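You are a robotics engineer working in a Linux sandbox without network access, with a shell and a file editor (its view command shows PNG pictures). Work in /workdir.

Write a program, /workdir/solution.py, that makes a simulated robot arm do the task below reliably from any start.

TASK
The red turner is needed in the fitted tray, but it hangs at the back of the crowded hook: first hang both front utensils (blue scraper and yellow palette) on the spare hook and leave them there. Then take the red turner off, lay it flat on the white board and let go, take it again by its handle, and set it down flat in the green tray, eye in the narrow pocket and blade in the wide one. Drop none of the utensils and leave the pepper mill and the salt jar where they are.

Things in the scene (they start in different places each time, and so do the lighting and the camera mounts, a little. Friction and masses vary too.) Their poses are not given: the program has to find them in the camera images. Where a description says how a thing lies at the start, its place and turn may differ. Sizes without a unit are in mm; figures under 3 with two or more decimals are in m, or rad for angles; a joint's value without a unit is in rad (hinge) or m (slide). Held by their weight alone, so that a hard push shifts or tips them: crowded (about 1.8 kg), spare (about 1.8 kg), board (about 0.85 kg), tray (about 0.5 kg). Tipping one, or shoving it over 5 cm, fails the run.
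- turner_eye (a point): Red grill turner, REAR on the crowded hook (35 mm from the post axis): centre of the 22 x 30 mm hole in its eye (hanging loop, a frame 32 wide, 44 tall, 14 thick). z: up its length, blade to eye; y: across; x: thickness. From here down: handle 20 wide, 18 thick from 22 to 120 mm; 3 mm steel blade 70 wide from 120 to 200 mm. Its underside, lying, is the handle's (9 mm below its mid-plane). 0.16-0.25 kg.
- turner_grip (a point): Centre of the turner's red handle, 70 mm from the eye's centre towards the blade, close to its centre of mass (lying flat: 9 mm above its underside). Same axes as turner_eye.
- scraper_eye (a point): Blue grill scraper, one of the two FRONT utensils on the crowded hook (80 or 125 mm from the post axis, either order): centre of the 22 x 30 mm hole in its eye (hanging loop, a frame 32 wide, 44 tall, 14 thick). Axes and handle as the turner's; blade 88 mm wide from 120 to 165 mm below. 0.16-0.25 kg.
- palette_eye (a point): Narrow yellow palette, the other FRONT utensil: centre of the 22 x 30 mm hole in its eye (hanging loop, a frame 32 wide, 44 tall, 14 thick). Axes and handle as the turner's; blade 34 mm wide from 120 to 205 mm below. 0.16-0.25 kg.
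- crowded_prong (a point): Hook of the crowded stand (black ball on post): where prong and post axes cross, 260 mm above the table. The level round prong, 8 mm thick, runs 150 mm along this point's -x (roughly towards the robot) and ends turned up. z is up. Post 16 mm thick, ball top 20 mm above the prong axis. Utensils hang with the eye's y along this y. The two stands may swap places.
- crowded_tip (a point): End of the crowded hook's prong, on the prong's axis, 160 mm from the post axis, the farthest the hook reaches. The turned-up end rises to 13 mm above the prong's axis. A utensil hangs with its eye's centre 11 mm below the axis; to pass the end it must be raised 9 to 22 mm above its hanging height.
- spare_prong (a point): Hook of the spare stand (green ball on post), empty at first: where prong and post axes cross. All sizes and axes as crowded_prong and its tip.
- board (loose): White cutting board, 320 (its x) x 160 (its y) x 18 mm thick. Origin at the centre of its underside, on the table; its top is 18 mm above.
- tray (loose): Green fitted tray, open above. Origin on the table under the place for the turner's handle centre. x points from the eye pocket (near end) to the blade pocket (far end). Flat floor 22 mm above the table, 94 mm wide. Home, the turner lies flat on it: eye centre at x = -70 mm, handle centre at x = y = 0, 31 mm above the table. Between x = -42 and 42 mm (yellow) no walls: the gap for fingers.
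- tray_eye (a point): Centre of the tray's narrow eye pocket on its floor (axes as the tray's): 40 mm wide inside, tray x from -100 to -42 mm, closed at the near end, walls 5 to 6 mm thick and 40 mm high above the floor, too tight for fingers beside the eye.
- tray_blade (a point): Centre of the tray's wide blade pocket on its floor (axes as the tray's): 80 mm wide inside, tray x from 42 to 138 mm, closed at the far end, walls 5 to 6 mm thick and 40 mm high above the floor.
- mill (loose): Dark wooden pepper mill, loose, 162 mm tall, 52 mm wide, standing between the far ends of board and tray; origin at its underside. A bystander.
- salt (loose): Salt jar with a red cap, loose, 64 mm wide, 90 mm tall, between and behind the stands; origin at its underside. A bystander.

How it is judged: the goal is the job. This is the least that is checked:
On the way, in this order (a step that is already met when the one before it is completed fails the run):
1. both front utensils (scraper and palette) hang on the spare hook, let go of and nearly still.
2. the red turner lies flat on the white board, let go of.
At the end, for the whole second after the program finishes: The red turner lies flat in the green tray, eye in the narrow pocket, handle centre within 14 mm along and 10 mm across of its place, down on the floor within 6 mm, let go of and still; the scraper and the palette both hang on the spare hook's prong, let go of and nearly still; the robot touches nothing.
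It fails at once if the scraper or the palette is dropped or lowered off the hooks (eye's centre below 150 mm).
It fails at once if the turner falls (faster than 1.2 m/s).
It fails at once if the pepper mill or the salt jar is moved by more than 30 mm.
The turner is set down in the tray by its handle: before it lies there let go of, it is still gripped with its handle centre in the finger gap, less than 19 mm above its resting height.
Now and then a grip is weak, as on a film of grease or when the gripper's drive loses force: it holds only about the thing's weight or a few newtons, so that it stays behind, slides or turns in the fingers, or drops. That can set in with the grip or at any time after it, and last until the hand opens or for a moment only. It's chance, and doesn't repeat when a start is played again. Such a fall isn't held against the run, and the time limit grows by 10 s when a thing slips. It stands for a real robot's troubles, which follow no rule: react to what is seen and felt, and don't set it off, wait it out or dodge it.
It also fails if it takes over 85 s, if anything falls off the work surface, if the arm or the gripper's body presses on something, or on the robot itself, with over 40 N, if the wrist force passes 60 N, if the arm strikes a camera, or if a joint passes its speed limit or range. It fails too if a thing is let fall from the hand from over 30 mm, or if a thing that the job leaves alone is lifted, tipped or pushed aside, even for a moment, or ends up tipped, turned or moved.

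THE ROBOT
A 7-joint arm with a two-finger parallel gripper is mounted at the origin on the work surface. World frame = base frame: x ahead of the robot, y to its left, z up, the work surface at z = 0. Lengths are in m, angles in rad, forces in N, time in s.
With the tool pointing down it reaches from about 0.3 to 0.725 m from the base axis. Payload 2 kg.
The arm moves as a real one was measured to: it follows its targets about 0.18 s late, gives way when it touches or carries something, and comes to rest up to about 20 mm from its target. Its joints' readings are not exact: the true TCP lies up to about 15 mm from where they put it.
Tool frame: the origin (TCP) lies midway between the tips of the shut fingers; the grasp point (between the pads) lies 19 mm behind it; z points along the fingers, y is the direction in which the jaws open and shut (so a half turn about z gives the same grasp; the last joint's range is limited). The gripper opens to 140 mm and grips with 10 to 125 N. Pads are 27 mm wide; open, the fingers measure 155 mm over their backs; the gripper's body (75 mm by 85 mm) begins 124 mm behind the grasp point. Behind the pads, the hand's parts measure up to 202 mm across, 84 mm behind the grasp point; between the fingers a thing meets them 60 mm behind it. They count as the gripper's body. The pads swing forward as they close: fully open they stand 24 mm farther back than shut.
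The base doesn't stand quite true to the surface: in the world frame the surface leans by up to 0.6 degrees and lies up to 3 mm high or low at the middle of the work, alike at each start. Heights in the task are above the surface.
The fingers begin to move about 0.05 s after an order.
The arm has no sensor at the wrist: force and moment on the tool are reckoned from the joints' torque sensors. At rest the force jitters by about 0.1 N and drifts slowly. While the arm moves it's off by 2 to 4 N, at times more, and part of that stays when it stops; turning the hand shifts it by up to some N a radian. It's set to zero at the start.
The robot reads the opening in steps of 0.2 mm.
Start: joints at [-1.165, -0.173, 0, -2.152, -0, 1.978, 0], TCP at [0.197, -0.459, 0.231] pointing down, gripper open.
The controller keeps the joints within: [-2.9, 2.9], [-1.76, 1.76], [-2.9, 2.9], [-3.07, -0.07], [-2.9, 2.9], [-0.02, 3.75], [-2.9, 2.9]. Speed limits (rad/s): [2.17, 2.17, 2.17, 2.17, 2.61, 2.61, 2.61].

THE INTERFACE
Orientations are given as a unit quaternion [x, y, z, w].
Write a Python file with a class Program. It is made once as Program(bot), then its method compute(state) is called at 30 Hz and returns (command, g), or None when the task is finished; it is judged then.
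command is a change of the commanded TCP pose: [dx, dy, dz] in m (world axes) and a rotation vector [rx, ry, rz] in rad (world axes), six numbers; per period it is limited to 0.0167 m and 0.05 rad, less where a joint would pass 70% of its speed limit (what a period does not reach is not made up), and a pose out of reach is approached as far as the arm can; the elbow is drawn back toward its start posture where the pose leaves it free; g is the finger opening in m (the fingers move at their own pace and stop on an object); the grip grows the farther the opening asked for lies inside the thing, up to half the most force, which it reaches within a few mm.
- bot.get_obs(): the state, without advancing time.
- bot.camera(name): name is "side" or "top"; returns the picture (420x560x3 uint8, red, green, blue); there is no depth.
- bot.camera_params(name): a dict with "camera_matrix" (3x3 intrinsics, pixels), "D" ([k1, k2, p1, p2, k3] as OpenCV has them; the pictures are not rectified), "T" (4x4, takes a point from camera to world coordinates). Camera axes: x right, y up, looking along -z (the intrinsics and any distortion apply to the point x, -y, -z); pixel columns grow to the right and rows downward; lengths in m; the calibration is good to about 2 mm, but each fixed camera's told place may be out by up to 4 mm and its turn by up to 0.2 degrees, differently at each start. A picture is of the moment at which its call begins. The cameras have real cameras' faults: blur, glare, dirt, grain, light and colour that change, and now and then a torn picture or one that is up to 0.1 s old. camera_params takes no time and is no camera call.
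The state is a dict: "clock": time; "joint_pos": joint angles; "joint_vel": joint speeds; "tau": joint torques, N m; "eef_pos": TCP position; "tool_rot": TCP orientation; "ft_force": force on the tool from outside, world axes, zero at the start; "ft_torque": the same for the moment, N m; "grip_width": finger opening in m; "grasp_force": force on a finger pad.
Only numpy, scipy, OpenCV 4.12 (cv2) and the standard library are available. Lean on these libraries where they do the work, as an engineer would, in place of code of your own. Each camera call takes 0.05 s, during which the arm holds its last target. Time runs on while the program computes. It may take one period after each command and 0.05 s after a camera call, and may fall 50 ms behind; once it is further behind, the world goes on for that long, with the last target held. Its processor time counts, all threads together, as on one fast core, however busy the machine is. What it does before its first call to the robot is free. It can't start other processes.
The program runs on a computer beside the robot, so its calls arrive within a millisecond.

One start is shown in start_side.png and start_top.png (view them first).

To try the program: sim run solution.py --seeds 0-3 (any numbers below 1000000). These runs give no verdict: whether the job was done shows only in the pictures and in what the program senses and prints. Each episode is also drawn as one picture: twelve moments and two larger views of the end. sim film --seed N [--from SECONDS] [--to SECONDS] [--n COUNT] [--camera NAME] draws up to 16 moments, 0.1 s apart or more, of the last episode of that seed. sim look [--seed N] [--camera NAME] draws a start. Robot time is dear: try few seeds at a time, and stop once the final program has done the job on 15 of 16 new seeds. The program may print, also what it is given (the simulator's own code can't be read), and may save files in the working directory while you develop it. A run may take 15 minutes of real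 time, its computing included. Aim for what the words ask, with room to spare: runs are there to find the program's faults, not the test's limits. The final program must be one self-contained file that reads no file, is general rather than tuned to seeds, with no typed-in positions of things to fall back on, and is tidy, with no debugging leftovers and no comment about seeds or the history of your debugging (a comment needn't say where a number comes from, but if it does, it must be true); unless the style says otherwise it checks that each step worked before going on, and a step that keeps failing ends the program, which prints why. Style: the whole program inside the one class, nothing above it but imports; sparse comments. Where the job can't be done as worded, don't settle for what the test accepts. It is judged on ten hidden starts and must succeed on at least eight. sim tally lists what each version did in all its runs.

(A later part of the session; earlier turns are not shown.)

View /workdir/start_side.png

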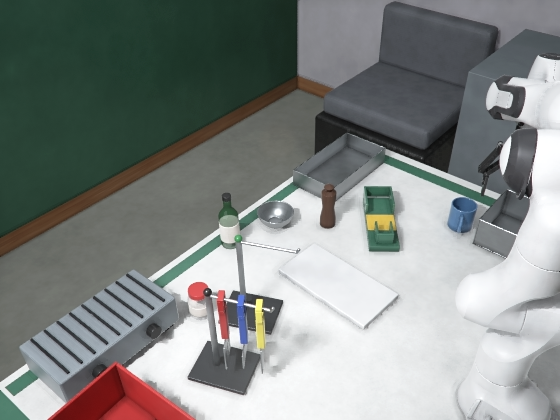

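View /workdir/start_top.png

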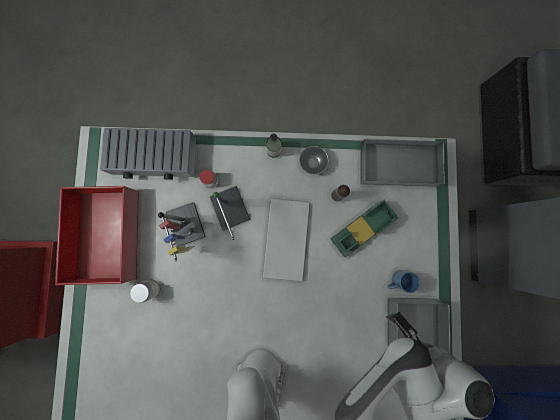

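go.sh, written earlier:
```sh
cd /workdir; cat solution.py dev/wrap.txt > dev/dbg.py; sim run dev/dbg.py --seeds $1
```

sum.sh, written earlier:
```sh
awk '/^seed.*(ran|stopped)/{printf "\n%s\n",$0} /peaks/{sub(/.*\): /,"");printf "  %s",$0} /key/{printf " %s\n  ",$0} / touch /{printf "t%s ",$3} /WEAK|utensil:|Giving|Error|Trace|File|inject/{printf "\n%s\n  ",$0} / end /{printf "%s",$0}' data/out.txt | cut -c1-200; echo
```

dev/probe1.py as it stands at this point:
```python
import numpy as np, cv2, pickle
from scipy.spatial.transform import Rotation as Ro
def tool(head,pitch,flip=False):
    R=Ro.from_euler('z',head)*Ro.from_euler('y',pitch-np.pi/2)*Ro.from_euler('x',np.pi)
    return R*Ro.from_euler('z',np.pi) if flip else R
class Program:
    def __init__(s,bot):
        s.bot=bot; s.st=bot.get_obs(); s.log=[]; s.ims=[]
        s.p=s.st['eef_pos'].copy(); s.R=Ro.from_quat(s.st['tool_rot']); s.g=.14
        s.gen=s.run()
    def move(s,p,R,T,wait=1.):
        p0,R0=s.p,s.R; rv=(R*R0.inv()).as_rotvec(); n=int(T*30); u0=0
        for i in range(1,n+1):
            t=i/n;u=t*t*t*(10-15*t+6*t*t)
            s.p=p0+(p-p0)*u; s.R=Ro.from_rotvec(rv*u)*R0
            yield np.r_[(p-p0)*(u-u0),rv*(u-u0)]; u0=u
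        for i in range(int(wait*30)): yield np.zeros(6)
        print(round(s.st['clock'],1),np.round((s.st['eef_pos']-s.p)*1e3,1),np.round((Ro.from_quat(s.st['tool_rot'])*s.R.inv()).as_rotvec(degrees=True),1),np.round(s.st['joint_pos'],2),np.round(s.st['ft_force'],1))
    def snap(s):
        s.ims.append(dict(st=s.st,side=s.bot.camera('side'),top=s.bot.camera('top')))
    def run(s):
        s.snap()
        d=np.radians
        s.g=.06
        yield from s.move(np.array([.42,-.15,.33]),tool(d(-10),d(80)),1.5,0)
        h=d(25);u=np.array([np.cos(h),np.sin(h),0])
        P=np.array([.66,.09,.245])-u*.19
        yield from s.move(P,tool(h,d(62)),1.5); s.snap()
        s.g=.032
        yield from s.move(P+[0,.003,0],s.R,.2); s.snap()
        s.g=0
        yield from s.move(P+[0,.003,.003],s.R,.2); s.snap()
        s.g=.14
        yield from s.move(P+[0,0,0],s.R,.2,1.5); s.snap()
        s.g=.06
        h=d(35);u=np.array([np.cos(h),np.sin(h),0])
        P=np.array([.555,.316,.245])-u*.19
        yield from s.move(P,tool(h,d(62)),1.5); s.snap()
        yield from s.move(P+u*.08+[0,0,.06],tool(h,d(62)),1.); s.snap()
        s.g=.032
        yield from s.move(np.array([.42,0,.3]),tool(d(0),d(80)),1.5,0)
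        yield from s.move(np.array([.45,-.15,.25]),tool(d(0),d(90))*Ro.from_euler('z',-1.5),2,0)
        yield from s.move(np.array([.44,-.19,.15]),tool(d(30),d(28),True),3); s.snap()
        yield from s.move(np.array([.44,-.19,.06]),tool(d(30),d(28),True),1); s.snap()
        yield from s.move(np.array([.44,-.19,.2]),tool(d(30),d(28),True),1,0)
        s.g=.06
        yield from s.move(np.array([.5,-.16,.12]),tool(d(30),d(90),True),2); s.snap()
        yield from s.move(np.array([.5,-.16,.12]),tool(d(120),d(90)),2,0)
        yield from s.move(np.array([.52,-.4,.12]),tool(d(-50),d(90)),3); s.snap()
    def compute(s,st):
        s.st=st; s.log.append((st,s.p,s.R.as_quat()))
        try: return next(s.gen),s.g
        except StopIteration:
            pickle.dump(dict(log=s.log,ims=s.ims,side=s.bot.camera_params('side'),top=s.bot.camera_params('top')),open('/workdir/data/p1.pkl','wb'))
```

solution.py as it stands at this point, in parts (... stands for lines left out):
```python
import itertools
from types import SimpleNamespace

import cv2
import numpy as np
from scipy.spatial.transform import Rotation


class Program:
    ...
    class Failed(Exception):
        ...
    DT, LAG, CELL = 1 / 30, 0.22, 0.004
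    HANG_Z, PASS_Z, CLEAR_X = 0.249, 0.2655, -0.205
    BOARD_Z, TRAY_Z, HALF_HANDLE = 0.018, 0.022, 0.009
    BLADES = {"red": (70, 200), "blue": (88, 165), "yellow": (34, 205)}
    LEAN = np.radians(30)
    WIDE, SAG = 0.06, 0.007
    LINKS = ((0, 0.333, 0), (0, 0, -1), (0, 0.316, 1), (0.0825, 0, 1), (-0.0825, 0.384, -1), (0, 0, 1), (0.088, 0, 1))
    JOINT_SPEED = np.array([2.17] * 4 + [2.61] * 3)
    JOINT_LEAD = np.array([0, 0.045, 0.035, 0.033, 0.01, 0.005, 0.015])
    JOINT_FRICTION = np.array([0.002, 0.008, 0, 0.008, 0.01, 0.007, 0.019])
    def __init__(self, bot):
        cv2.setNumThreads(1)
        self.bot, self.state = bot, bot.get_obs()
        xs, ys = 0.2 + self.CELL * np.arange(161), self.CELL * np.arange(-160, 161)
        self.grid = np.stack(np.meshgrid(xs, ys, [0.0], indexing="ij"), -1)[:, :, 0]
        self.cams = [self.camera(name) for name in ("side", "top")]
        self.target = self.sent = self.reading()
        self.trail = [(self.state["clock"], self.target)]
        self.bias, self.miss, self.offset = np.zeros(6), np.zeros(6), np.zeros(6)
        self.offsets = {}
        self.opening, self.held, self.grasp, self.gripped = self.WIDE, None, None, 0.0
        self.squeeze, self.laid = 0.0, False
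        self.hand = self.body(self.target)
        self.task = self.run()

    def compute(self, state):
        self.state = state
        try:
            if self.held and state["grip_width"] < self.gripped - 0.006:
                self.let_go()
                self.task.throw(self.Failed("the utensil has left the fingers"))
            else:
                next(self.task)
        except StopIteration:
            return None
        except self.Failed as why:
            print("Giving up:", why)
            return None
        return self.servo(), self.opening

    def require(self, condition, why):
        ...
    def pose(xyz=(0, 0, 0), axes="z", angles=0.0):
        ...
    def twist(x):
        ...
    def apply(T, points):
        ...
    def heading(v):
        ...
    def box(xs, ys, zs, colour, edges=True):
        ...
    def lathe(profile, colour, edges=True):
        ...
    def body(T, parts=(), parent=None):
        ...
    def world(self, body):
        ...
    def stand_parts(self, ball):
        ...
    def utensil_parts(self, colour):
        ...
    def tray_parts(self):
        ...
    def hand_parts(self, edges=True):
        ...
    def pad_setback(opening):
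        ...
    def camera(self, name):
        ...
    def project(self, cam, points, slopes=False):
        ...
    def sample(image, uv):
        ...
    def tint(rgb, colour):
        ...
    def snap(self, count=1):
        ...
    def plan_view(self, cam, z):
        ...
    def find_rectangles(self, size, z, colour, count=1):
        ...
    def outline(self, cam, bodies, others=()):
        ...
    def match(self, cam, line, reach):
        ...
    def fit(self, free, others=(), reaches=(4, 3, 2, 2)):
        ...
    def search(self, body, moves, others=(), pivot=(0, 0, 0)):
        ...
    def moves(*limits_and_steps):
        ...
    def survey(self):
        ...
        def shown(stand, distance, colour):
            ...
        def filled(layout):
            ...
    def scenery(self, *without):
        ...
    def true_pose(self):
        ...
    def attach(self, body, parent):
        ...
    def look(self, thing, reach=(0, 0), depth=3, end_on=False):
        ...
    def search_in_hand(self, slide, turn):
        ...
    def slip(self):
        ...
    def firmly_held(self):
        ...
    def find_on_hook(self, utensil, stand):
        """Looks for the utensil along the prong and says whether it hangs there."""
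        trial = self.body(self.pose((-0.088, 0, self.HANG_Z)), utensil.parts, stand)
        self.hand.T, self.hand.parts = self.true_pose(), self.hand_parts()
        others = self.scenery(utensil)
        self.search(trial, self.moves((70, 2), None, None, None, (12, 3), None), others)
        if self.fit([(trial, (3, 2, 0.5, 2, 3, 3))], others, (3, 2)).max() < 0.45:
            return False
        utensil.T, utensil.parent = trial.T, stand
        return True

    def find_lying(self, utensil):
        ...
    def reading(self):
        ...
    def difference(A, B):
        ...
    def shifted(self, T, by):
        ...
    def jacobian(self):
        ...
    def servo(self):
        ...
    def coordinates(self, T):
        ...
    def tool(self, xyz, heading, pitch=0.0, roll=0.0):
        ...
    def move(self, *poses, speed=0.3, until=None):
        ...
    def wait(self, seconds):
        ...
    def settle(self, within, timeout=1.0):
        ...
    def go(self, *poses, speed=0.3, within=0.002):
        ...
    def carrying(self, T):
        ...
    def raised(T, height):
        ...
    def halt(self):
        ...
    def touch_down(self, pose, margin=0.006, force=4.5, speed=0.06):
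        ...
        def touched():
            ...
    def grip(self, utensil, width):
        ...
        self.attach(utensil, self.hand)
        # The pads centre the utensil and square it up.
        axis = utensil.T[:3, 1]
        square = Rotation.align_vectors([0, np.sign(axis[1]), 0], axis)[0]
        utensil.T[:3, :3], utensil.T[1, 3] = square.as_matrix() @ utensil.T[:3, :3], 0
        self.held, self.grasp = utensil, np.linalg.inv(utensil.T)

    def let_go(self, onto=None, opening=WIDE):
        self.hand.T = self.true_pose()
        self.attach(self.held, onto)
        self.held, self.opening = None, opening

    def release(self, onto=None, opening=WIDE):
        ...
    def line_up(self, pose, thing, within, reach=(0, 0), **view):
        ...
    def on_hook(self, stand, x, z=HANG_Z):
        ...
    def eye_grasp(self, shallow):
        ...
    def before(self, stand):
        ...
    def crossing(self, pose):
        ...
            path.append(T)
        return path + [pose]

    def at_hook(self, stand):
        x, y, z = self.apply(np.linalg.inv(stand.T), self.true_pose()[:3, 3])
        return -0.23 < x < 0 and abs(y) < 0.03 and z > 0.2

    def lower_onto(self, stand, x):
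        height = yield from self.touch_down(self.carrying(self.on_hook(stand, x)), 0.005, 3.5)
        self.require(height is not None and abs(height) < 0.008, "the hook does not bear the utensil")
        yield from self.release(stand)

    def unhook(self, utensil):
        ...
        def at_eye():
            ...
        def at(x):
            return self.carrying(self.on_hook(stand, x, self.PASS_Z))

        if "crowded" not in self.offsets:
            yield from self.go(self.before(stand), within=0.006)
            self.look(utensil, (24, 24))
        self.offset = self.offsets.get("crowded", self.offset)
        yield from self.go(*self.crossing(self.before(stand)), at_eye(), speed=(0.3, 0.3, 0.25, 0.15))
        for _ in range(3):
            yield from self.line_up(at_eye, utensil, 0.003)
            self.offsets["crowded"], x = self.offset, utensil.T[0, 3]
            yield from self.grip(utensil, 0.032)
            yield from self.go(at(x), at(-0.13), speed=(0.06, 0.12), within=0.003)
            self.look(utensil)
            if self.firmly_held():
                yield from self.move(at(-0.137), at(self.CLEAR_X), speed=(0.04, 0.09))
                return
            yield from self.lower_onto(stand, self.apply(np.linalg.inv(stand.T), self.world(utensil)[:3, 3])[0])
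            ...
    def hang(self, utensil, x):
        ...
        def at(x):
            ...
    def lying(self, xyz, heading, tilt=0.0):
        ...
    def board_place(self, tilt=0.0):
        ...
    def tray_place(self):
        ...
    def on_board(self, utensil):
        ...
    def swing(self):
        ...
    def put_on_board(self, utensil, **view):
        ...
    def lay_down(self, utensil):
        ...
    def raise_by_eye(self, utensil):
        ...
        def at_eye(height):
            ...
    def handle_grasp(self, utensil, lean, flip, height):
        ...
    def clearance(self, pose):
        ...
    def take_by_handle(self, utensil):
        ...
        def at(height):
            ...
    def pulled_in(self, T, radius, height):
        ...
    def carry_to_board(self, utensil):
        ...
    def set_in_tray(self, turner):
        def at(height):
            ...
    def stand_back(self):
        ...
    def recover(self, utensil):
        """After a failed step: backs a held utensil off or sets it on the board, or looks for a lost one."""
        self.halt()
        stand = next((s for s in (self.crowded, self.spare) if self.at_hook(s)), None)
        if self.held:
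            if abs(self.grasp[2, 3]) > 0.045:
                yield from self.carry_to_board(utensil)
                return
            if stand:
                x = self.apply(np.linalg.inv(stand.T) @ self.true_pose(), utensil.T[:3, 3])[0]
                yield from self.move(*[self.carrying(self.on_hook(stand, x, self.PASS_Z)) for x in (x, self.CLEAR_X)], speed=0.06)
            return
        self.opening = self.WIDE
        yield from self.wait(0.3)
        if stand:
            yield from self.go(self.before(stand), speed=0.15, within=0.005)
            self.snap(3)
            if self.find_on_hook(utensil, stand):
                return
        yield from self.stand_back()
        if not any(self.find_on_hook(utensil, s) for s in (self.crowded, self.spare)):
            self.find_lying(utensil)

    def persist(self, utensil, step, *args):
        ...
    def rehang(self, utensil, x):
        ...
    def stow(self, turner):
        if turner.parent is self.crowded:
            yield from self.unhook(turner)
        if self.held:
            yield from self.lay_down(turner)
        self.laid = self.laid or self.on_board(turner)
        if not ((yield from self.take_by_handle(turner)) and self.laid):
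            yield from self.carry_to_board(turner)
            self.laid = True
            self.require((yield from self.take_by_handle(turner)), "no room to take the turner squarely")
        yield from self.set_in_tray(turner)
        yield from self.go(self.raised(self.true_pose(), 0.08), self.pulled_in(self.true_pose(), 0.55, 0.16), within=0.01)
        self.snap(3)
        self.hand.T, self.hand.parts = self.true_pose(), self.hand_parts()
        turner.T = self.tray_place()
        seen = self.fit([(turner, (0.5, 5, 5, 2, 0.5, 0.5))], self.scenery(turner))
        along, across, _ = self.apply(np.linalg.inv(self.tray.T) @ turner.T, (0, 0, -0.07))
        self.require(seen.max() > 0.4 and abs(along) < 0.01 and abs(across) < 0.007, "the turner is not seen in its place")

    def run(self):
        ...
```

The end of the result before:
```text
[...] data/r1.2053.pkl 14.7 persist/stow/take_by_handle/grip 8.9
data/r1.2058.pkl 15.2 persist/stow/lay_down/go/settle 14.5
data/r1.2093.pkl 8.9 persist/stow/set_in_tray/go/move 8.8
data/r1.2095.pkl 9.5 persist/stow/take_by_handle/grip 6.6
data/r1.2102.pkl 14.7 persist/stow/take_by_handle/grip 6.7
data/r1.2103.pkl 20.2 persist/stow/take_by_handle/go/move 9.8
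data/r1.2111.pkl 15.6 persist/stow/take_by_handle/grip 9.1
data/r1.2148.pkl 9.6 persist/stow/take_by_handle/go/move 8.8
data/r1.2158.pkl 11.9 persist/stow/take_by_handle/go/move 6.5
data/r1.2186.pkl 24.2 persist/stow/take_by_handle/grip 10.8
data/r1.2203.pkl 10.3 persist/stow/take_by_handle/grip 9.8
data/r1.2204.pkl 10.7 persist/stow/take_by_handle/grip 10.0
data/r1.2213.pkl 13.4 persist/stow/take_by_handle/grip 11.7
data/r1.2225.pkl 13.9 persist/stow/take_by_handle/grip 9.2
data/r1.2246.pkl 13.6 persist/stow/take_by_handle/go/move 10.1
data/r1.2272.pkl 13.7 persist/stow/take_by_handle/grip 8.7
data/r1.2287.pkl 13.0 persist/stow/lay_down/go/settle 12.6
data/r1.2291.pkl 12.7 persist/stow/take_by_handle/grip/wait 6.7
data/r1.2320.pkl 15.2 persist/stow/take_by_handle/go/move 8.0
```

```bash
cd /workdir && python3 - <<'E'
s=open('solution.py').read()
def rep(a,b):
    global s
    assert s.count(a)==1,a
    s=s.replace(a,b)
rep("""        self.squeeze, self.laid = 0.0, False
""","""        self.squeeze, self.pressed, self.laid = 0.0, 0, False
""")
rep("""        self.state = state
        try:
""","""        self.state = state
        self.pressed = (self.pressed + 1) * (np.linalg.norm(state["ft_force"]) > 24)
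        try:
""")
rep("""            else:
                next(self.task)
""","""            elif self.pressed == 3:
                self.task.throw(self.Failed("the hand has run into something"))
            else:
                next(self.task)
""")
rep("""        if self.fit([(trial, (3, 2, 0.5, 2, 3, 3))], others, (3, 2)).max() < 0.45:
            return False
""","""        seen = self.fit([(trial, (3, 2, 0.5, 2, 3, 3))], others, (3, 2))
        if seen.max() < 0.45 or any(b.parent is stand and abs(b.T[0, 3] - trial.T[0, 3]) < 0.01 for b in others):
            return False
""")
rep("""        if not any(self.find_on_hook(utensil, s) for s in (self.crowded, self.spare)):
            self.find_lying(utensil)
""","""        high = self.world(utensil)[2, 3] > 0.2
        if not (high and any(self.find_on_hook(utensil, s) for s in (self.crowded, self.spare))):
            self.find_lying(utensil)
""")
rep("""        if turner.parent is self.crowded:
            yield from self.unhook(turner)
""","""        if turner.parent and not self.held:
            yield from self.unhook(turner)
""")
open('solution.py','w').write(s)
w=open('dev/wrap.txt').read()
w=w.replace("elif len(s.log)%100==0: s.save(False)","elif len(s.log)%60==0: s.save(False)").replace("len(s.log)>2000","len(s.log)>1400")
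open('dev/wrap.txt','w').write(w)
E
grep -n "def let_go" -A4 solution.py
bash dev/go.sh 123 "('set_in_tray/go/move',0.2)" > data/out.txt 2>&1; bash dev/sum.sh; tail -22 data/out.txt
bash dev/go.sh 20 "('lay_down/go/move',2.5)" > data/out.txt 2>&1; bash dev/sum.sh;  tail -32 data/out.txt
```

```text
617:    def let_go(self, onto=None, opening=WIDE):
618-        self.hand.T = self.true_pose()
619-        self.attach(self.held, onto)
620-        self.held, self.opening = None, opening
621-

seed 123: ran (74.36 s, 1.69 s of it while the program computed)
  {'wrist_N': 7.71, 'joint_speed': 0.69}     key 1.2148
  t2.3 
     24.1 WEAK True 48 persist/rehang/hang/go/move
  t0.6 
     33.0 WEAK False 64 persist/stow/unhook/go/move
  
     33.2 WEAK True 46 persist/stow/unhook/go/move
  t-0.6 
     37.1 WEAK False 62 persist/stow/unhook/go/move
  t-2.5 t1.6 
    inject 54.34
  
    inject 54.38
  
    inject 54.41
  
     54.4 WEAK True 27 persist/stow/set_in_tray/go/move
  
    inject 54.44
  
    inject 54.48
  
    inject 54.51
  
    red utensil: the utensil has left the fingers
  t-1.9 
     63.1 WEAK False 64 persist/stow/set_in_tray/go/move
  t2.9     end 72.6417 [ 4.2  0.4 30.2]

     53.7 #22 look<line_up<take_by_handle [83  0 67  0] off [ 3.4  5.2 -6.9] [-0.  -0.   0.1] red [ 477.3 -153.1   27. ] [-0. -0.]
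    inject 54.34
    inject 54.38
    inject 54.41
     54.4 WEAK True 27 persist/stow/set_in_tray/go/move
    inject 54.44
    inject 54.48
    inject 54.51
    red utensil: the utensil has left the fingers
     57.2 #23 find_lying<recover<persist [74 83]  red [ 480.6 -155.    27. ] [-1.5 -1.7]
     57.2 #24 find_lying<recover<persist [69 48]  red [ 572.  -119.4   20.9] [11.1 -6.9]
     61.3 touch -1.9
     62.6 #25 look<line_up<take_by_handle [71  0 80  0] off [ 1.7  7.8 -5. ] [ 0. -0.  0.] red [ 480.4 -155.    27. ] [-1.5 -1.6]
     63.1 WEAK False 64 persist/stow/set_in_tray/go/move
     63.8 #26 look<set_in_tray<stow [71  0 90  0] off [ 2.  6. -5.] [ 0.1 -0.1 -0. ] red [  5.1   0.  -70.5] [ 0. -2.]
     66.6 #27 look<set_in_tray<stow [ 0  0 79  6] off [ 4.8  8.2 -5.1] [-0.1 -0.1 -0. ] red [  5.1   0.  -70.5] [ 0. -2.]
     67.4 #28 look<set_in_tray<stow [ 0  0 85  7] off [ 3.4  9.7 -5.2] [-0.   0.   0.2] red [  5.1   0.  -70.6] [ 0. -2.]
     71.0 touch 2.9
     72.6 #29 stow<persist<run [84 91]  red [ 466.8 -320.8   30.8] [0.  0.5]
    end 72.6417 [ 4.2  0.4 30.2]
seed 123 drawn, picture: /workdir/pics/film_94_123.png
1 run

seed 20: ran (70.08 s, 1.68 s of it while the program computed)
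  {'wrist_N': 12.61, 'joint_speed': 0.65}     key 1.2019
  t0.6 t0.5 
    inject 36.1
  
    inject 36.13
  
    inject 36.17
  
     36.2 WEAK True 19 persist/stow/lay_down/go/move
  
    inject 36.2
  
    inject 36.23
  
    inject 36.27
  
    red utensil: the utensil has left the fingers
  t-3.0 
     46.7 WEAK False 62 persist/stow/carry_to_board/go/move
  t4.0 t5.1 t1.7     end 68.3833 [ 0.5  1.6 31. ]

     29.6 #12 look<line_up<unhook [62 57 88 77] off [ 2.4 -1.8 -5.2] [-0.  -0.   0.1] red [-34.7   0.4 248.9] [12.9  0.3 -1.3]
     30.2 #13 look<line_up<unhook [50 57 84 80] off [ 2.3 -2.4 -4.9] [-0. -0.  0.] red [-34.8   0.4 248.8] [13.2  0.3 -1.4]
     32.3 #14 look<unhook<stow [77 60 79 88] off [ 1.  -0.6 -5.3] [ 0.1 -0.   0.5] red [  0.1   0.  -16.6] [ -0.  -29.4 180. ]
    inject 36.1
    inject 36.13
    inject 36.17
     36.2 WEAK True 19 persist/stow/lay_down/go/move
    inject 36.2
    inject 36.23
    inject 36.27
    red utensil: the utensil has left the fingers
     38.7 #15 find_on_hook<<genexpr><recover [0 0]  red [-90.3   0.  249. ] [-0.  -0.1  0. ]
     38.7 #16 find_on_hook<<genexpr><recover [30 66]  red [-71.7  -3.  249.6] [ 5.5 -0.7  0.8]
     38.7 #17 find_lying<recover<persist [53 45]  red [ 577.5 -193.4   31.4] [122.7  68.2  -2.6]
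     38.7 #18 find_lying<recover<persist [93 92]  red [ 640.7 -268.9   13. ] [  1. -13.]
     43.1 touch -3.0
     43.8 #19 look<line_up<take_by_handle [91 38 90  1] off [-0.9 13.5  0.3] [-0.  0. -0.] red [ 647.6 -279.3   10.1] [  0.7 -13.1]
     45.1 #20 look<line_up<take_by_handle [86 44 84  0] off [ 3.   8.8 -1.2] [-0.  0. -0.] red [ 646.1 -276.5   10.8] [  0.9 -13. ]
     46.2 #21 look<line_up<take_by_handle [85 54 88  0] off [ 4.3  7.3 -1.8] [-0.   0.  -0.1] red [ 643.6 -273.2   11.7] [  0.9 -13. ]
     46.7 WEAK False 62 persist/stow/carry_to_board/go/move
     50.7 #22 look<put_on_board<carry_to_board [67  0 89 25] off [ 4.   6.3 -2. ] [-0.  -0.   0.1] red [  1.   -0.  -56.2] [-0. -6.]
     51.9 touch 4.0
     56.8 touch 5.1
     58.1 #23 look<line_up<take_by_handle [76  0 90  0] off [ 3.   3.4 -7. ] [0.  0.  0.1] red [ 458.2 -160.    27. ] [-0. -0.]
     59.4 #24 look<set_in_tray<stow [81  0 94  0] off [ 3.7  2.6 -6.9] [0. 0. 0.] red [  5.2   0.  -70.2] [ 0.  -0.4]
     62.4 #25 look<set_in_tray<stow [ 0  0 86  1] off [ 6.9  1.5 -6.9] [-0.  -0.1  0.1] red [  5.2   0.  -70.2] [ 0.  -0.4]
     63.7 #26 look<set_in_tray<stow [ 0  0 89  0] off [ 6.4  1.5 -6.9] [-0.1 -0.   0.1] red [  5.2   0.  -70.2] [ 0.  -0.4]
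     66.2 touch 1.7
     68.4 #27 stow<persist<run [81 94]  red [ 512.3 -377.1   31. ] [0. 0.]
    end 68.3833 [ 0.5  1.6 31. ]
seed 20 drawn, picture: /workdir/pics/film_95_20.png
1 run
```

```bash
cd /workdir && sim film --seed 20 --from 35.8 --to 52 --n 16 --camera top; sim tally | tail -5
```

```text
picture: /workdir/pics/part_1_20.png
version 11, dev/dbg.py: 4 runs, on seeds 103,113,117,123; peak wrist force 8 N, highest fall 1 mm, largest shift of a thing to be left alone 0 mm
version 12, dev/dbg.py: 4 runs, on seeds 123,133,135,137; peak wrist force 46 N, highest fall 2 mm, largest shift of a thing to be left alone 0 mm
version 13, dev/dbg.py: 1 runs, on seeds 123; peak wrist force 8 N, highest fall 1 mm, largest shift of a thing to be left alone 0 mm
version 14, dev/dbg.py: 1 runs, on seeds 20; peak wrist force 13 N, highest fall 188 mm, largest shift of a thing to be left alone 0 mm
The program as it stands hasn't run.
```

View /workdir/pics/part_1_20.png

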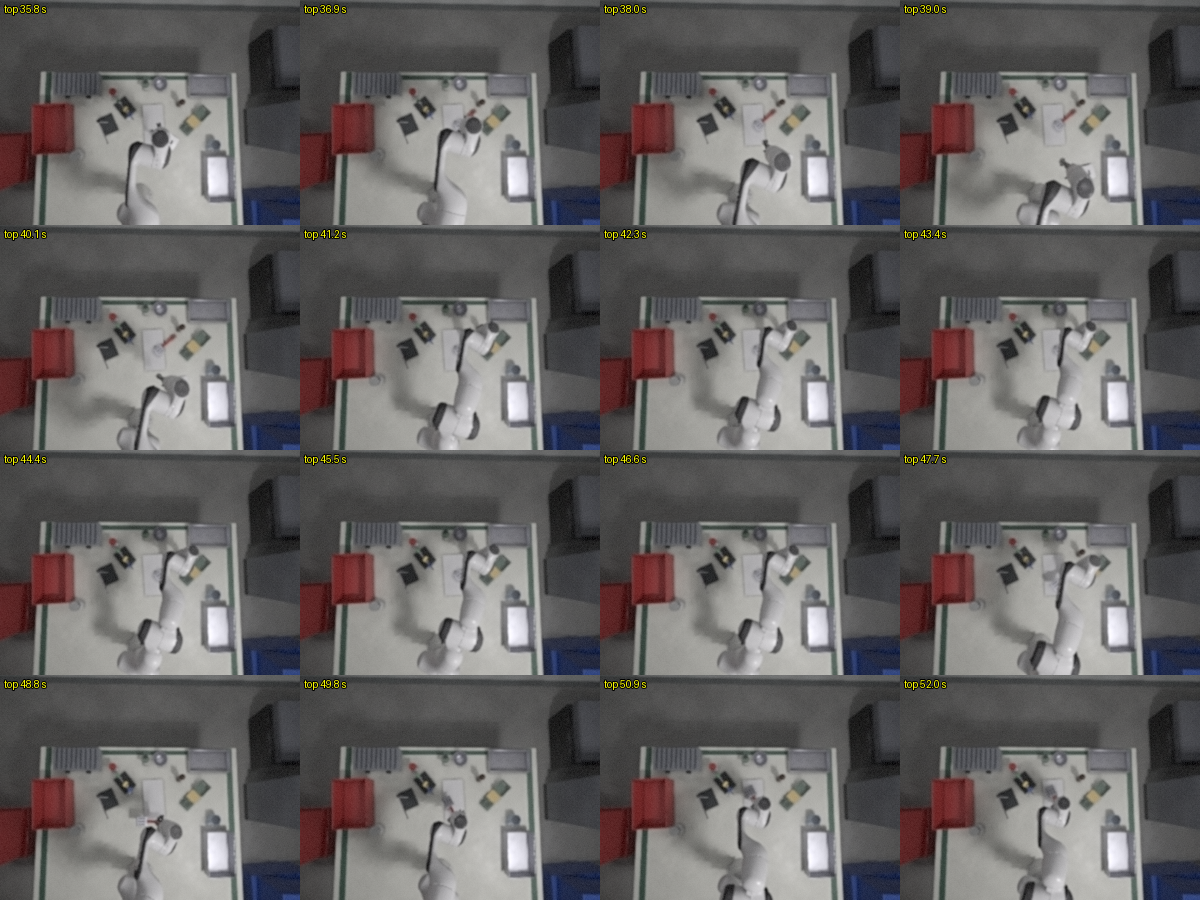

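```bash
cd /workdir && python3 - <<'E'
w=open('dev/wrap.txt').read()
a=w.index("        if INJECT and r is not None:"); b=w.index("        s.log.append")
w=w[:a]+'''        if INJECT and r is not None:
            s.n=getattr(s,'n',{})
            for k,(wh,dl) in enumerate(INJECT):
                if k in s.n or (wh in s.where() and s.held is not None): s.n[k]=s.n.get(k,0)+1
                if dl*30<=s.n.get(k,-1)<dl*30+6:
                    r=(r[0],s.gripped+.004)
                    if s.n[k]<dl*30+1: print('inject',round(st['clock'],2),s.where())
'''+w[b:]
open('dev/wrap.txt','w').write(w)
E
bash dev/go.sh 21 "[('unhook/go/move',0.7),('set_in_tray/go/move',2.3)]" > data/out.txt 2>&1; bash dev/sum.sh; cp data/out.txt data/o21.txt; tail -22 data/out.txt
bash dev/go.sh 22 "[('hang/move',1.0),('set_in_tray/go/move',4.6)]" > data/out.txt 2>&1; bash dev/sum.sh;  tail -22 data/out.txt
```

```text

seed 21: ran (77.55 s, 2.02 s of it while the program computed)
  {'wrist_N': 6.94, 'joint_speed': 0.68}     key 1.2098
  
    inject 5.86 persist/rehang/unhook/go/settle
  
      5.9 WEAK True 0 persist/rehang/unhook/go/settle
  
      6.2 WEAK False 62 persist/rehang/unhook/go/settle
  t2.9 t-0.0 
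     21.2 WEAK True 47 persist/rehang/unhook/go/move
  
     21.5 WEAK False 66 persist/rehang/unhook/go/move
  t6.5 t-1.9 t0.9 t-2.0 t2.8 
    inject 58.27 persist/stow/set_in_tray/go/move
  
     58.3 WEAK True 25 persist/stow/set_in_tray/go/move
  
    red utensil: the utensil has left the fingers
  t2.0 
     66.5 WEAK False 64 persist/stow/set_in_tray/go/move
  t0.6     end 75.8333 [ 2.4 -0.9 30.8]

     47.4 #20 look<put_on_board<lay_down [75 72 82 90] off [ 8.4  4.7 -4.7] [0.  0.  0.2] red [  0.5   0.  -16.2] [  -0.   -30.7 -180. ]
     48.7 touch -2.0
     53.7 touch 2.8
     54.4 #21 look<line_up<take_by_handle [74  0 70  0] off [ 2.9  8.6 -7.5] [ 0.  -0.   0.1] red [ 508.  -219.6   27. ] [-0.  0.]
     55.3 #22 look<line_up<take_by_handle [82  0 59  0] off [ 3.5  8.2 -7.5] [ 0. -0. -0.] red [ 507.9 -221.    27. ] [-0.  0.]
     56.5 #23 look<set_in_tray<stow [80  0 88  0] off [ 4.3  7.  -7.4] [0.1 0.  0. ] red [  4.2   0.  -69. ] [ 0.  -0.7]
    inject 58.27 persist/stow/set_in_tray/go/move
     58.3 WEAK True 25 persist/stow/set_in_tray/go/move
    red utensil: the utensil has left the fingers
     61.1 #24 find_lying<recover<persist [94 96]  red [ 335.4 -312.8    9.5] [2.5 0.8]
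     61.1 #25 find_lying<recover<persist [57 52]  red [ 375.5 -402.4   12.2] [-0.9 -8.9]
     64.8 touch 2.0
     66.0 #26 look<line_up<take_by_handle [86 44 92  1] off [ 5.5  9.8 -9.5] [-0. -0. -0.] red [ 335.4 -312.     9.4] [2.5 0.8]
     66.5 WEAK False 64 persist/stow/set_in_tray/go/move
     67.2 #27 look<set_in_tray<stow [75 14 94 13] off [ 4.9 11.2 -9.4] [0.  0.  0.2] red [  6.4  -0.  -69.6] [0.  0.1]
     69.5 #28 look<set_in_tray<stow [ 0  0 74 20] off [ 6.2  9.3 -9.4] [ 0.2  0.  -0.1] red [  6.4  -0.  -69.6] [-0.   0.1]
     70.3 #29 look<set_in_tray<stow [ 0  0 75 16] off [ 5.5 10.7 -9.4] [-0.  -0.1 -0.2] red [  6.4  -0.  -69.6] [-0.   0.1]
     73.9 touch 0.6
     75.8 #30 stow<persist<run [87 92]  red [ 470.7 -372.8   30.9] [0.1 0.1]
    end 75.8333 [ 2.4 -0.9 30.8]
seed 21 drawn, picture: /workdir/pics/film_96_21.png
1 run

seed 22: ran (81.6 s, 2.07 s of it while the program computed)
  {'wrist_N': 11.31, 'joint_speed': 0.67}     key 1.2111
  
    inject 12.86 persist/rehang/hang/move
  
     12.9 WEAK True 11 persist/rehang/hang/move
  
     13.2 WEAK False 62 persist/rehang/hang/move
  t20.8 
    blue utensil: the hook does not bear the utensil
  t4.9 t0.0 t-1.1 t2.5 
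    inject 62.84 persist/stow/set_in_tray/go/settle
  
     62.9 WEAK True 25 persist/stow/set_in_tray/go/settle
  
    red utensil: the utensil has left the fingers
  t4.1 
     71.6 WEAK False 64 persist/stow/set_in_tray/go/move
  t-1.3     end 79.8917 [ 1.6  0.4 30.7]

     49.9 #17 look<put_on_board<lay_down [84 79 89 95] off [ 6.4  0.3 -4.9] [-0.   0.   0.1] red [  2.1  -0.  -16.3] [ -0.  -31.8 180. ]
     51.3 touch -1.1
     56.8 touch 2.5
     57.4 #18 look<line_up<take_by_handle [83  0 94  0] off [ 2.   1.8 -7.5] [-0. -0.  0.] red [ 488.7 -217.4   27. ] [-0. -0.]
     58.6 #19 look<set_in_tray<stow [80  0 96  0] off [ 1.5  1.9 -7.5] [0.  0.1 0.1] red [  4.9   0.  -66.1] [0.  0.2]
     61.6 #20 look<set_in_tray<stow [ 0  0 80  0] off [ 6.   0.6 -7.5] [ 0.1 -0.  -0. ] red [  4.9   0.  -66.1] [0.  0.2]
    inject 62.84 persist/stow/set_in_tray/go/settle
     62.9 WEAK True 25 persist/stow/set_in_tray/go/settle
    red utensil: the utensil has left the fingers
     65.7 #21 find_lying<recover<persist [86 83]  red [ 467.8 -356.4   30.5] [1.1 1. ]
     65.7 #22 find_lying<recover<persist [44 49]  red [ 531.2 -433.7   17.9] [-3.8 11.6]
     69.8 touch 4.1
     70.3 #23 look<line_up<take_by_handle [62  0 80  0] off [  7.8  -5.4 -11.8] [-0.1  0.  -0.1] red [ 468.9 -357.3   30.4] [1.1 1. ]
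     71.1 #24 look<line_up<take_by_handle [70  0 83  0] off [  6.9  -3.  -11.8] [-0.   0.  -0.1] red [ 468.3 -357.2   30.4] [1.1 1. ]
     71.6 WEAK False 64 persist/stow/set_in_tray/go/move
     73.5 #25 look<set_in_tray<stow [ 0  0 89  0] off [  6.8  -0.4 -11.8] [-0.1 -0.1  0. ] red [  6.2   0.  -68.9] [0. 0.]
     75.0 #26 look<set_in_tray<stow [ 0  0 89  0] off [  6.5  -0.  -11.8] [-0.1 -0.  -0. ] red [  6.2   0.  -68.9] [0. 0.]
     78.0 touch -1.3
     79.9 #27 stow<persist<run [90 90]  red [ 469.6 -363.6   30.9] [0.  0.2]
    end 79.8917 [ 1.6  0.4 30.7]
seed 22 drawn, picture: /workdir/pics/film_97_22.png
1 run
```

```bash
cd /workdir && sed -n 5,26p data/out.txt; sed -n 5,32p data/o21.txt; sim film --seed 22 --from 12 --to 25 --n 16; sim tally | tail -3
```

```text
      0.0 #0 survey<run<compute [86 92 88 74 92 80  0  0  0  0] 
      0.0 #1 survey<run<compute [91 95 91 90 91 83  0  0  0  0 97 93 97 86 90 89] 
      4.1 #2 look<unhook<rehang [90 84 97 93] off [ 0.3 -1.5 -5.7] [ 0.1 -0.   0.1] blue [-127.7   -0.3  249. ] [14.  -0.1 -0.3]
      5.6 #3 look<line_up<unhook [71 62 87 83] off [ 0.5 -1.9 -5.8] [ 0.  -0.1  0.1] blue [-127.6    0.2  249. ] [14.4  0.1 -0.7]
      7.0 #4 look<unhook<rehang [74 62 82 75] off [ 0.4 -1.8 -6.9] [0.2 0.1 0.4] blue [  5.9  -0.  -17. ] [ -0.  -30.5 180. ]
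     11.1 #5 look<line_up<hang [63 77 85 63] off [ 2.3  2.6 -8.3] [-0.1  0.2  0.1] blue [  5.2  -0.  -20.2] [ -0.  -31.2 180. ]
     11.8 #6 look<line_up<hang [65 79 89 71] off [ 2.7  1.9 -8.4] [-0.1  0.1  0.1] blue [  4.5  -0.  -19.5] [ -0.  -31.4 180. ]
    inject 12.86 persist/rehang/hang/move
     12.9 WEAK True 11 persist/rehang/hang/move
     13.2 WEAK False 62 persist/rehang/hang/move
     13.9 touch 20.8
    blue utensil: the hook does not bear the utensil
     18.1 #7 look<line_up<hang [70 83 85 82] off [ 1.1  1.5 -6.8] [ 0.5  0.1 -0.2] blue [14.4 -0.  -5.2] [ -0.  -32.1 180. ]
     19.3 #8 look<line_up<hang [79 84 87 82] off [ 1.9  2.1 -6.8] [ 0.1  0.1 -0. ] blue [16.4 -0.  -1.9] [ -0.  -31.3 180. ]
     20.0 #9 look<line_up<hang [69 84 92 81] off [ 2.1  1.8 -6.7] [ 0.1 -0.   0. ] blue [16.6 -0.  -1.6] [ -0.  -31.3 180. ]
     22.5 touch 4.9
     24.0 #10 find_on_hook<hang<rehang [97 76]  blue [-68.6  -3.1 249. ] [3.8 0.5 0.9]
     27.7 #11 look<line_up<unhook [89 50 88 78] off [ 0.2 -1.3 -6.1] [-0.1 -0.2  0.2] yellow [-80.8  -0.1 249. ] [12.7  0.2 -0.3]
     29.4 #12 look<unhook<rehang [76 50 84 71] off [-1.2 -1.  -4.2] [0.1 0.1 0.4] yellow [  4.1   0.  -17.3] [ -0.  -30.7 180. ]
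     33.5 #13 look<line_up<hang [64 65 82 67] off [ 2.1  2.3 -7. ] [-0.2  0.1  0.1] yellow [  3.9   0.  -18.2] [ -0.  -31.3 180. ]
     35.5 touch 0.0
     36.7 #14 find_on_hook<hang<rehang [89 76]  yellow [-121.3   -0.7  248.6] [ 8.   0.7 -1.1]
      0.0 #0 survey<run<compute [90 93 89 96 93 95  0  0  0  0] 
      0.0 #1 survey<run<compute [93 93 91 96 93 95  0  0  0  0 95 91 91 77 94 80] 
      3.4 #2 look<unhook<rehang [87 86 95 91] off [ 3.   4.8 -7.1] [ 0. -0.  0.] yellow [-127.2    0.6  249. ] [13.4 -0.3  0.1]
      4.8 #3 look<line_up<unhook [77 82 92 89] off [ 2.7  4.3 -6.4] [ 0.1  0.  -0.1] yellow [-126.7    0.6  249. ] [14.3 -0.1 -0.2]
    inject 5.86 persist/rehang/unhook/go/settle
      5.9 WEAK True 0 persist/rehang/unhook/go/settle
      6.2 WEAK False 62 persist/rehang/unhook/go/settle
      6.7 #4 look<unhook<rehang [75 77 92 70] off [ 3.3  4.8 -7.9] [0.3 0.1 0. ] yellow [ 9.2 -0.  -2.6] [  0.  -29.2 180. ]
      7.5 touch 2.9
      8.5 #5 look<line_up<unhook [80 84 86 89] off [ 3.   4.1 -7.3] [0.1 0.  0. ] yellow [-132.9    0.3  251.7] [-0.3 -0.8  1.1]
      9.9 #6 look<unhook<rehang [80 80 93 83] off [ 3.4  4.3 -8. ] [ 0. -0.  0.] yellow [  5.2   0.  -16.2] [  -0.   -29.2 -180. ]
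     13.5 #7 look<line_up<hang [79 81 90 82] off [ 1.9  2.2 -6.9] [-0.1 -0.   0.1] yellow [  3.8  -0.  -15.3] [  -0.   -29.9 -180. ]
     16.3 touch -0.0
     17.8 #8 find_on_hook<hang<rehang [93 93]  yellow [-68.3  -0.7 248.9] [0.1 0.1 0. ]
     20.7 #9 look<line_up<unhook [68 40 82 87] off [ 2.2  4.3 -5.8] [ 0.  0. -0.] blue [-81.    0.3 249. ] [13.5 -0.   0.2]
     21.2 WEAK True 47 persist/rehang/unhook/go/move
     21.5 WEAK False 66 persist/rehang/unhook/go/move
     22.4 #10 look<unhook<rehang [56 71 88 81] off [ 1.9  4.5 -7.3] [-0.1  0.   0. ] blue [ 2.8  0.  -9.1] [  -0.   -29.3 -180. ]
     22.8 touch 6.5
     23.9 #11 look<line_up<unhook [73 84 76 88] off [ 3.2  4.3 -6.8] [ 0.   0.1 -0. ] blue [-131.9    1.8  255.4] [ 0.6 -0.1  0.6]
     24.7 #12 look<line_up<unhook [73 84 79 89] off [ 2.9  4.3 -6.4] [0. 0. 0.] blue [-132.5    2.1  255.3] [ 1.2 -0.3  1.1]
     26.0 #13 look<unhook<rehang [67 80 81 83] off [ 3.   4.7 -7.5] [-0.  -0.  -0.1] blue [  5.8   0.  -16. ] [  -0.   -29.4 -180. ]
     26.9 touch -1.9
     27.6 #14 look<line_up<unhook [75 84 86 88] off [ 2.7  3.9 -7.2] [0.1 0.  0. ] blue [-130.3   -0.2  247.2] [ 0.3 -0.9 -0.4]
     28.7 #15 look<unhook<rehang [68 79 78 79] off [ 2.8  4.3 -7.2] [ 0.   0.  -0.1] blue [  7.3   0.  -14.8] [  0.  -29.4 180. ]
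     32.3 #16 look<line_up<hang [72 83 85 78] off [ 1.6  2.4 -7. ] [0.3 0.2 0.1] blue [  6.8  -0.  -17.7] [  0.  -30.5 180. ]
     34.6 touch 0.9
     35.8 #17 find_on_hook<hang<rehang [88 93]  blue [-115.8   -1.5  249.1] [ 0.1 -0.1  1.1]
picture: /workdir/pics/part_2_22.png
version 15, dev/dbg.py: 1 runs, on seeds 21; peak wrist force 7 N, highest fall 69 mm, largest shift of a thing to be left alone 0 mm
version 16, dev/dbg.py: 1 runs, on seeds 22; peak wrist force 11 N, highest fall 32 mm, largest shift of a thing to be left alone 0 mm
The program as it stands hasn't run.
```

```bash
cd /workdir && python3 - <<'E'
s=open('solution.py').read()
def rep(a,b):
    global s
    assert s.count(a)==1,a
    s=s.replace(a,b)
rep("import itertools\n","import contextlib\nimport itertools\n")
rep("""        height = yield from self.touch_down(self.carrying(self.on_hook(stand, x)), 0.005, 3.5)
        self.require(height is not None and abs(height) < 0.008, "the hook does not bear the utensil")
        yield from self.release(stand)
""","""        utensil = self.held
        height = yield from self.touch_down(self.carrying(self.on_hook(stand, x)), 0.005, 3.5)
        self.require(height is not None, "the hook does not bear the utensil")
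        if abs(height) > 0.008:
            yield from self.settle(0.003)
            self.look(utensil)
            x, y, z = self.eye_at(stand)
            self.require(x > -0.145 and max(abs(y), abs(z - self.HANG_Z)) < 0.008, "the eye is not on the prong")
        yield from self.release(stand)
        utensil.T[1:3, 3] = 0, self.HANG_Z
""")
rep("""    def lower_onto(self""","""    def eye_at(self, stand):
        return self.apply(np.linalg.inv(stand.T) @ self.true_pose(), self.held.T[:3, 3])

    def lower_onto(self""")
rep("""self.lower_onto(stand, self.apply(np.linalg.inv(stand.T), self.world(utensil)[:3, 3])[0])""","""self.lower_onto(stand, self.eye_at(stand)[0])""")
rep("""            if stand:
                x = self.apply(np.linalg.inv(stand.T) @ self.true_pose(), utensil.T[:3, 3])[0]
                yield from self.move(*[self.carrying(self.on_hook(stand, x, self.PASS_Z)) for x in (x, self.CLEAR_X)], speed=0.06)
            return
""","""            if stand:
                yield from self.settle(0.003)
                with contextlib.suppress(self.Failed):
                    self.look(utensil)
                path = [self.on_hook(stand, x, self.PASS_Z) for x in (self.eye_at(stand)[0], self.CLEAR_X)]
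                yield from self.move(*map(self.carrying, path), speed=0.06)
            return
""")
open('solution.py','w').write(s)
E
bash dev/go.sh 23 "[('hang/move',1.0),('lay_down/go/move',3.6)]" > data/out.txt 2>&1; bash dev/sum.sh; cat data/out.txt | cut -c1-190
```

```text

seed 23: ran (5.31 s, 1.31 s of it while the program computed)
  {'wrist_N': 0.32, 'joint_speed': 0.0}     key 1.2207
  
    Giving up: the stands and the tray were not all recognised
      end 3.4 [-501.1  449.6  179. ]

seed 23: ran (5.31 s, 1.31 s of it while the program computed)
  peaks (forces smoothed over 0.04 s; joint_speed as a share of its limit): {'wrist_N': 0.32, 'joint_speed': 0.0}
  printed:
    key 1.2207
      0.0 #0 survey<run<compute [30 21 85 93 87 94  0  0  0  0] 
      0.0 #1 survey<run<compute [29 21 85 96 90 94  0  0  0  0  0  5  1  1  0  1] 
      1.1 #2 survey<run<compute [31 20 86 93 87 94  0  0  0  0] 
      1.1 #3 survey<run<compute [28 21 87 96 90 94  0  0  0  0  0  5  1 15  0  1] 
      2.2 #4 survey<run<compute [29 21 83 93 89 93  0  0  0  0] 
      2.2 #5 survey<run<compute [30 21 86 96 90 94  0  0  0  0  0  6  1  5  0  1] 
      3.4 #6 survey<run<compute [29 19 82 93 88 95  0  0  0  0] 
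      3.4 #7 survey<run<compute [29 21 85 96 91 95  0  0  0  0  0  6  1 15  0  0] 
    Giving up: the stands and the tray were not all recognised
    end 3.4 [-501.1  449.6  179. ]
seed 23 drawn, picture: /workdir/pics/film_98_23.png
1 run
```

```bash
cd /workdir && python3 - <<'E'
import pickle,cv2,numpy as np
d=pickle.load(open('data/r1.2207.pkl','rb'));m=d['looks'][1]
T=[]
for i,n in enumerate(('side','top')):
    im=cv2.resize(m['raw'][n][...,::-1],None,fx=1.75,fy=1.75,interpolation=cv2.INTER_CUBIC)
    for u in m['uv'][i]: cv2.circle(im,tuple(np.round(((u+.5)*1.75-.5)*16).astype(int)),10,(255,0,255),-1,cv2.LINE_AA,4)
    T.append(im)
cv2.imwrite('pics/v.png',np.hstack(T))
print([np.round(b[:3,3],3) for b in m['bodies']])
E
ls dev data | head -120
```

View /workdir/pics/v.png

```text
[array([ 0.598, -0.484,  0.   ]), array([0.563, 0.329, 0.   ]), array([ 0.501, -0.358,  0.   ]), array([-0.175,  0.911,  1.221]), array([ 0.521, -0.045,  1.346]), array([0.454, 0.276, 0.249]), array([0.487, 0.293, 0.249]), array([0.531, 0.314, 0.249])]
data:
o21.txt
out.txt
p1.pkl
plant.npy
r1.1915.pkl
r1.1917.pkl
r1.1927.pkl
r1.1935.pkl
r1.1943.pkl
r1.1960.pkl
r1.2019.pkl
r1.2034.pkl
r1.2053.pkl
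r1.2058.pkl
r1.2093.pkl
r1.2095.pkl
r1.2098.pkl
r1.2102.pkl
r1.2103.pkl
r1.2111.pkl
r1.2148.pkl
r1.2158.pkl
r1.2186.pkl
r1.2203.pkl
r1.2204.pkl
r1.2207.pkl
r1.2213.pkl
r1.2225.pkl
r1.2246.pkl
r1.2272.pkl
r1.2287.pkl
r1.2291.pkl
r1.2320.pkl
s0.pkl
s1.pkl
s10.pkl
s11.pkl
s2.pkl
s3.pkl
s4.pkl
s5.pkl
s6.pkl
s7.pkl
s8.pkl
s9.pkl
st

dev:
cham.py
clr.py
ctl.py
dbg.py
dims.py
go.sh
ident.py
ik.py
kin.py
lay.py
lk.py
mill.py
off.py
old.py
pl.py
plant.py
probe0.py
probe1.py
q4.py
replay.py
sum.sh
surv.py
tray.py
tune.py
v.py
v2.py
vis.py
wrap.txt
```

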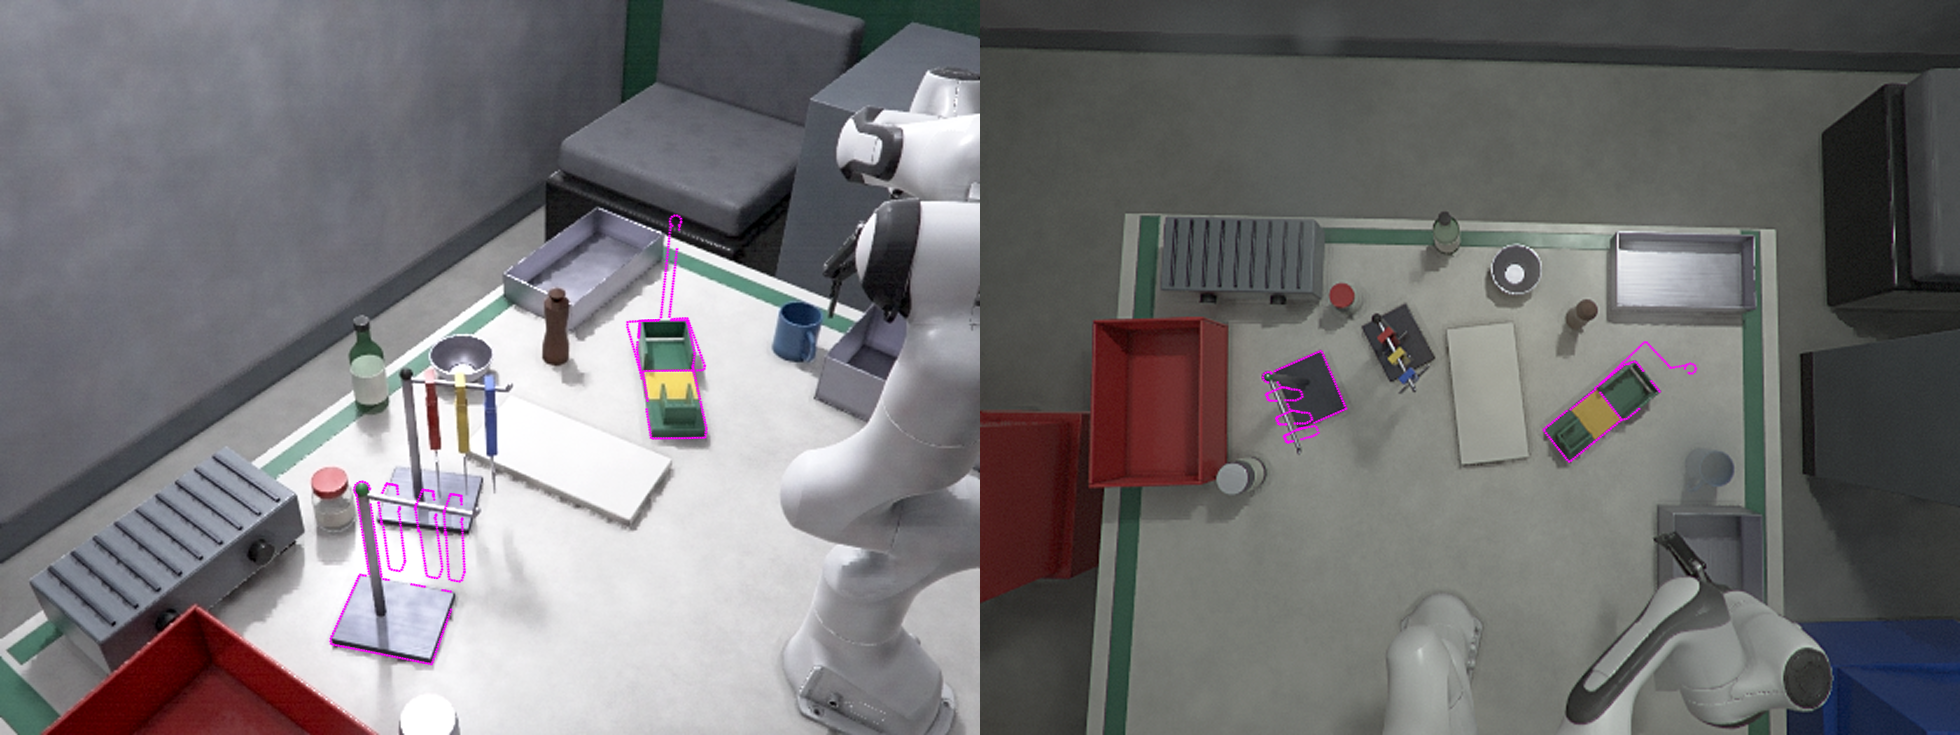

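```bash
cd /workdir && cat dev/surv.py dev/probe0.py; ls data/st | head -3
```

```text
from off import *
import solution,glob
T=[];torn=[]
for i,f in enumerate(sorted(glob.glob('data/st/*.pkl'))):
    d=pickle.load(open(f,'rb'));P=solution.Program(Bot(d));S=[]
    fit=P.fit;P.fit=lambda *a,**k:(S.append(fit(*a,**k)),S[-1])[1]
    try:P.survey()
    except Exception as e:print(i,'FAIL',e);continue
    for n in ('side','top'):
        ims=np.array([cv2.GaussianBlur(x[...,1].astype(np.float32)/x[...,1].mean(),(0,0),1) for x in d[n+'_im']]);e=(np.abs(ims-np.median(ims,0))>.15).mean((1,2))
        torn+=[(i,n,k,round(float(x),3)) for k,x in enumerate(e) if x>.002]
    q=S[-1];b=P.body(P.board,[P.box((-160,160),(-80,80),(0,18),'dark')])
    print(i,P.order[0][0],q[:3].min().round(2),q[5:].min(0),P.board[:2,3],round(np.degrees(P.heading(P.board[:,0]))),end=' | ' if i%3<2 else '\n')
    im=draw(P,P.cams[1],[P.crowded,P.spare,P.tray,b],np.s_[150:310,125:435],1);cv2.putText(im,f'{i} {P.order[0]}',(3,155),0,.45,(0,0,200));T.append(im)
print(torn)
while len(T)%6:T.append(T[0]*0)
cv2.imwrite('pics/v.png',np.vstack([np.hstack(T[i:i+6]) for i in range(0,len(T),6)]))
import pickle
class Program:
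    def __init__(s,bot):
        d={}
        for n in ('side','top'):
            d[n]=bot.camera_params(n); d[n+'_im']=[bot.camera(n) for i in range(3)]
        d['obs']=bot.get_obs()
        pickle.dump(d,open('/workdir/data/st/%.5f.pkl'%d['side']['T'][2,3],'wb'))
    def compute(s,st):
        return None
1.19220.pkl
1.19251.pkl
1.19271.pkl
```

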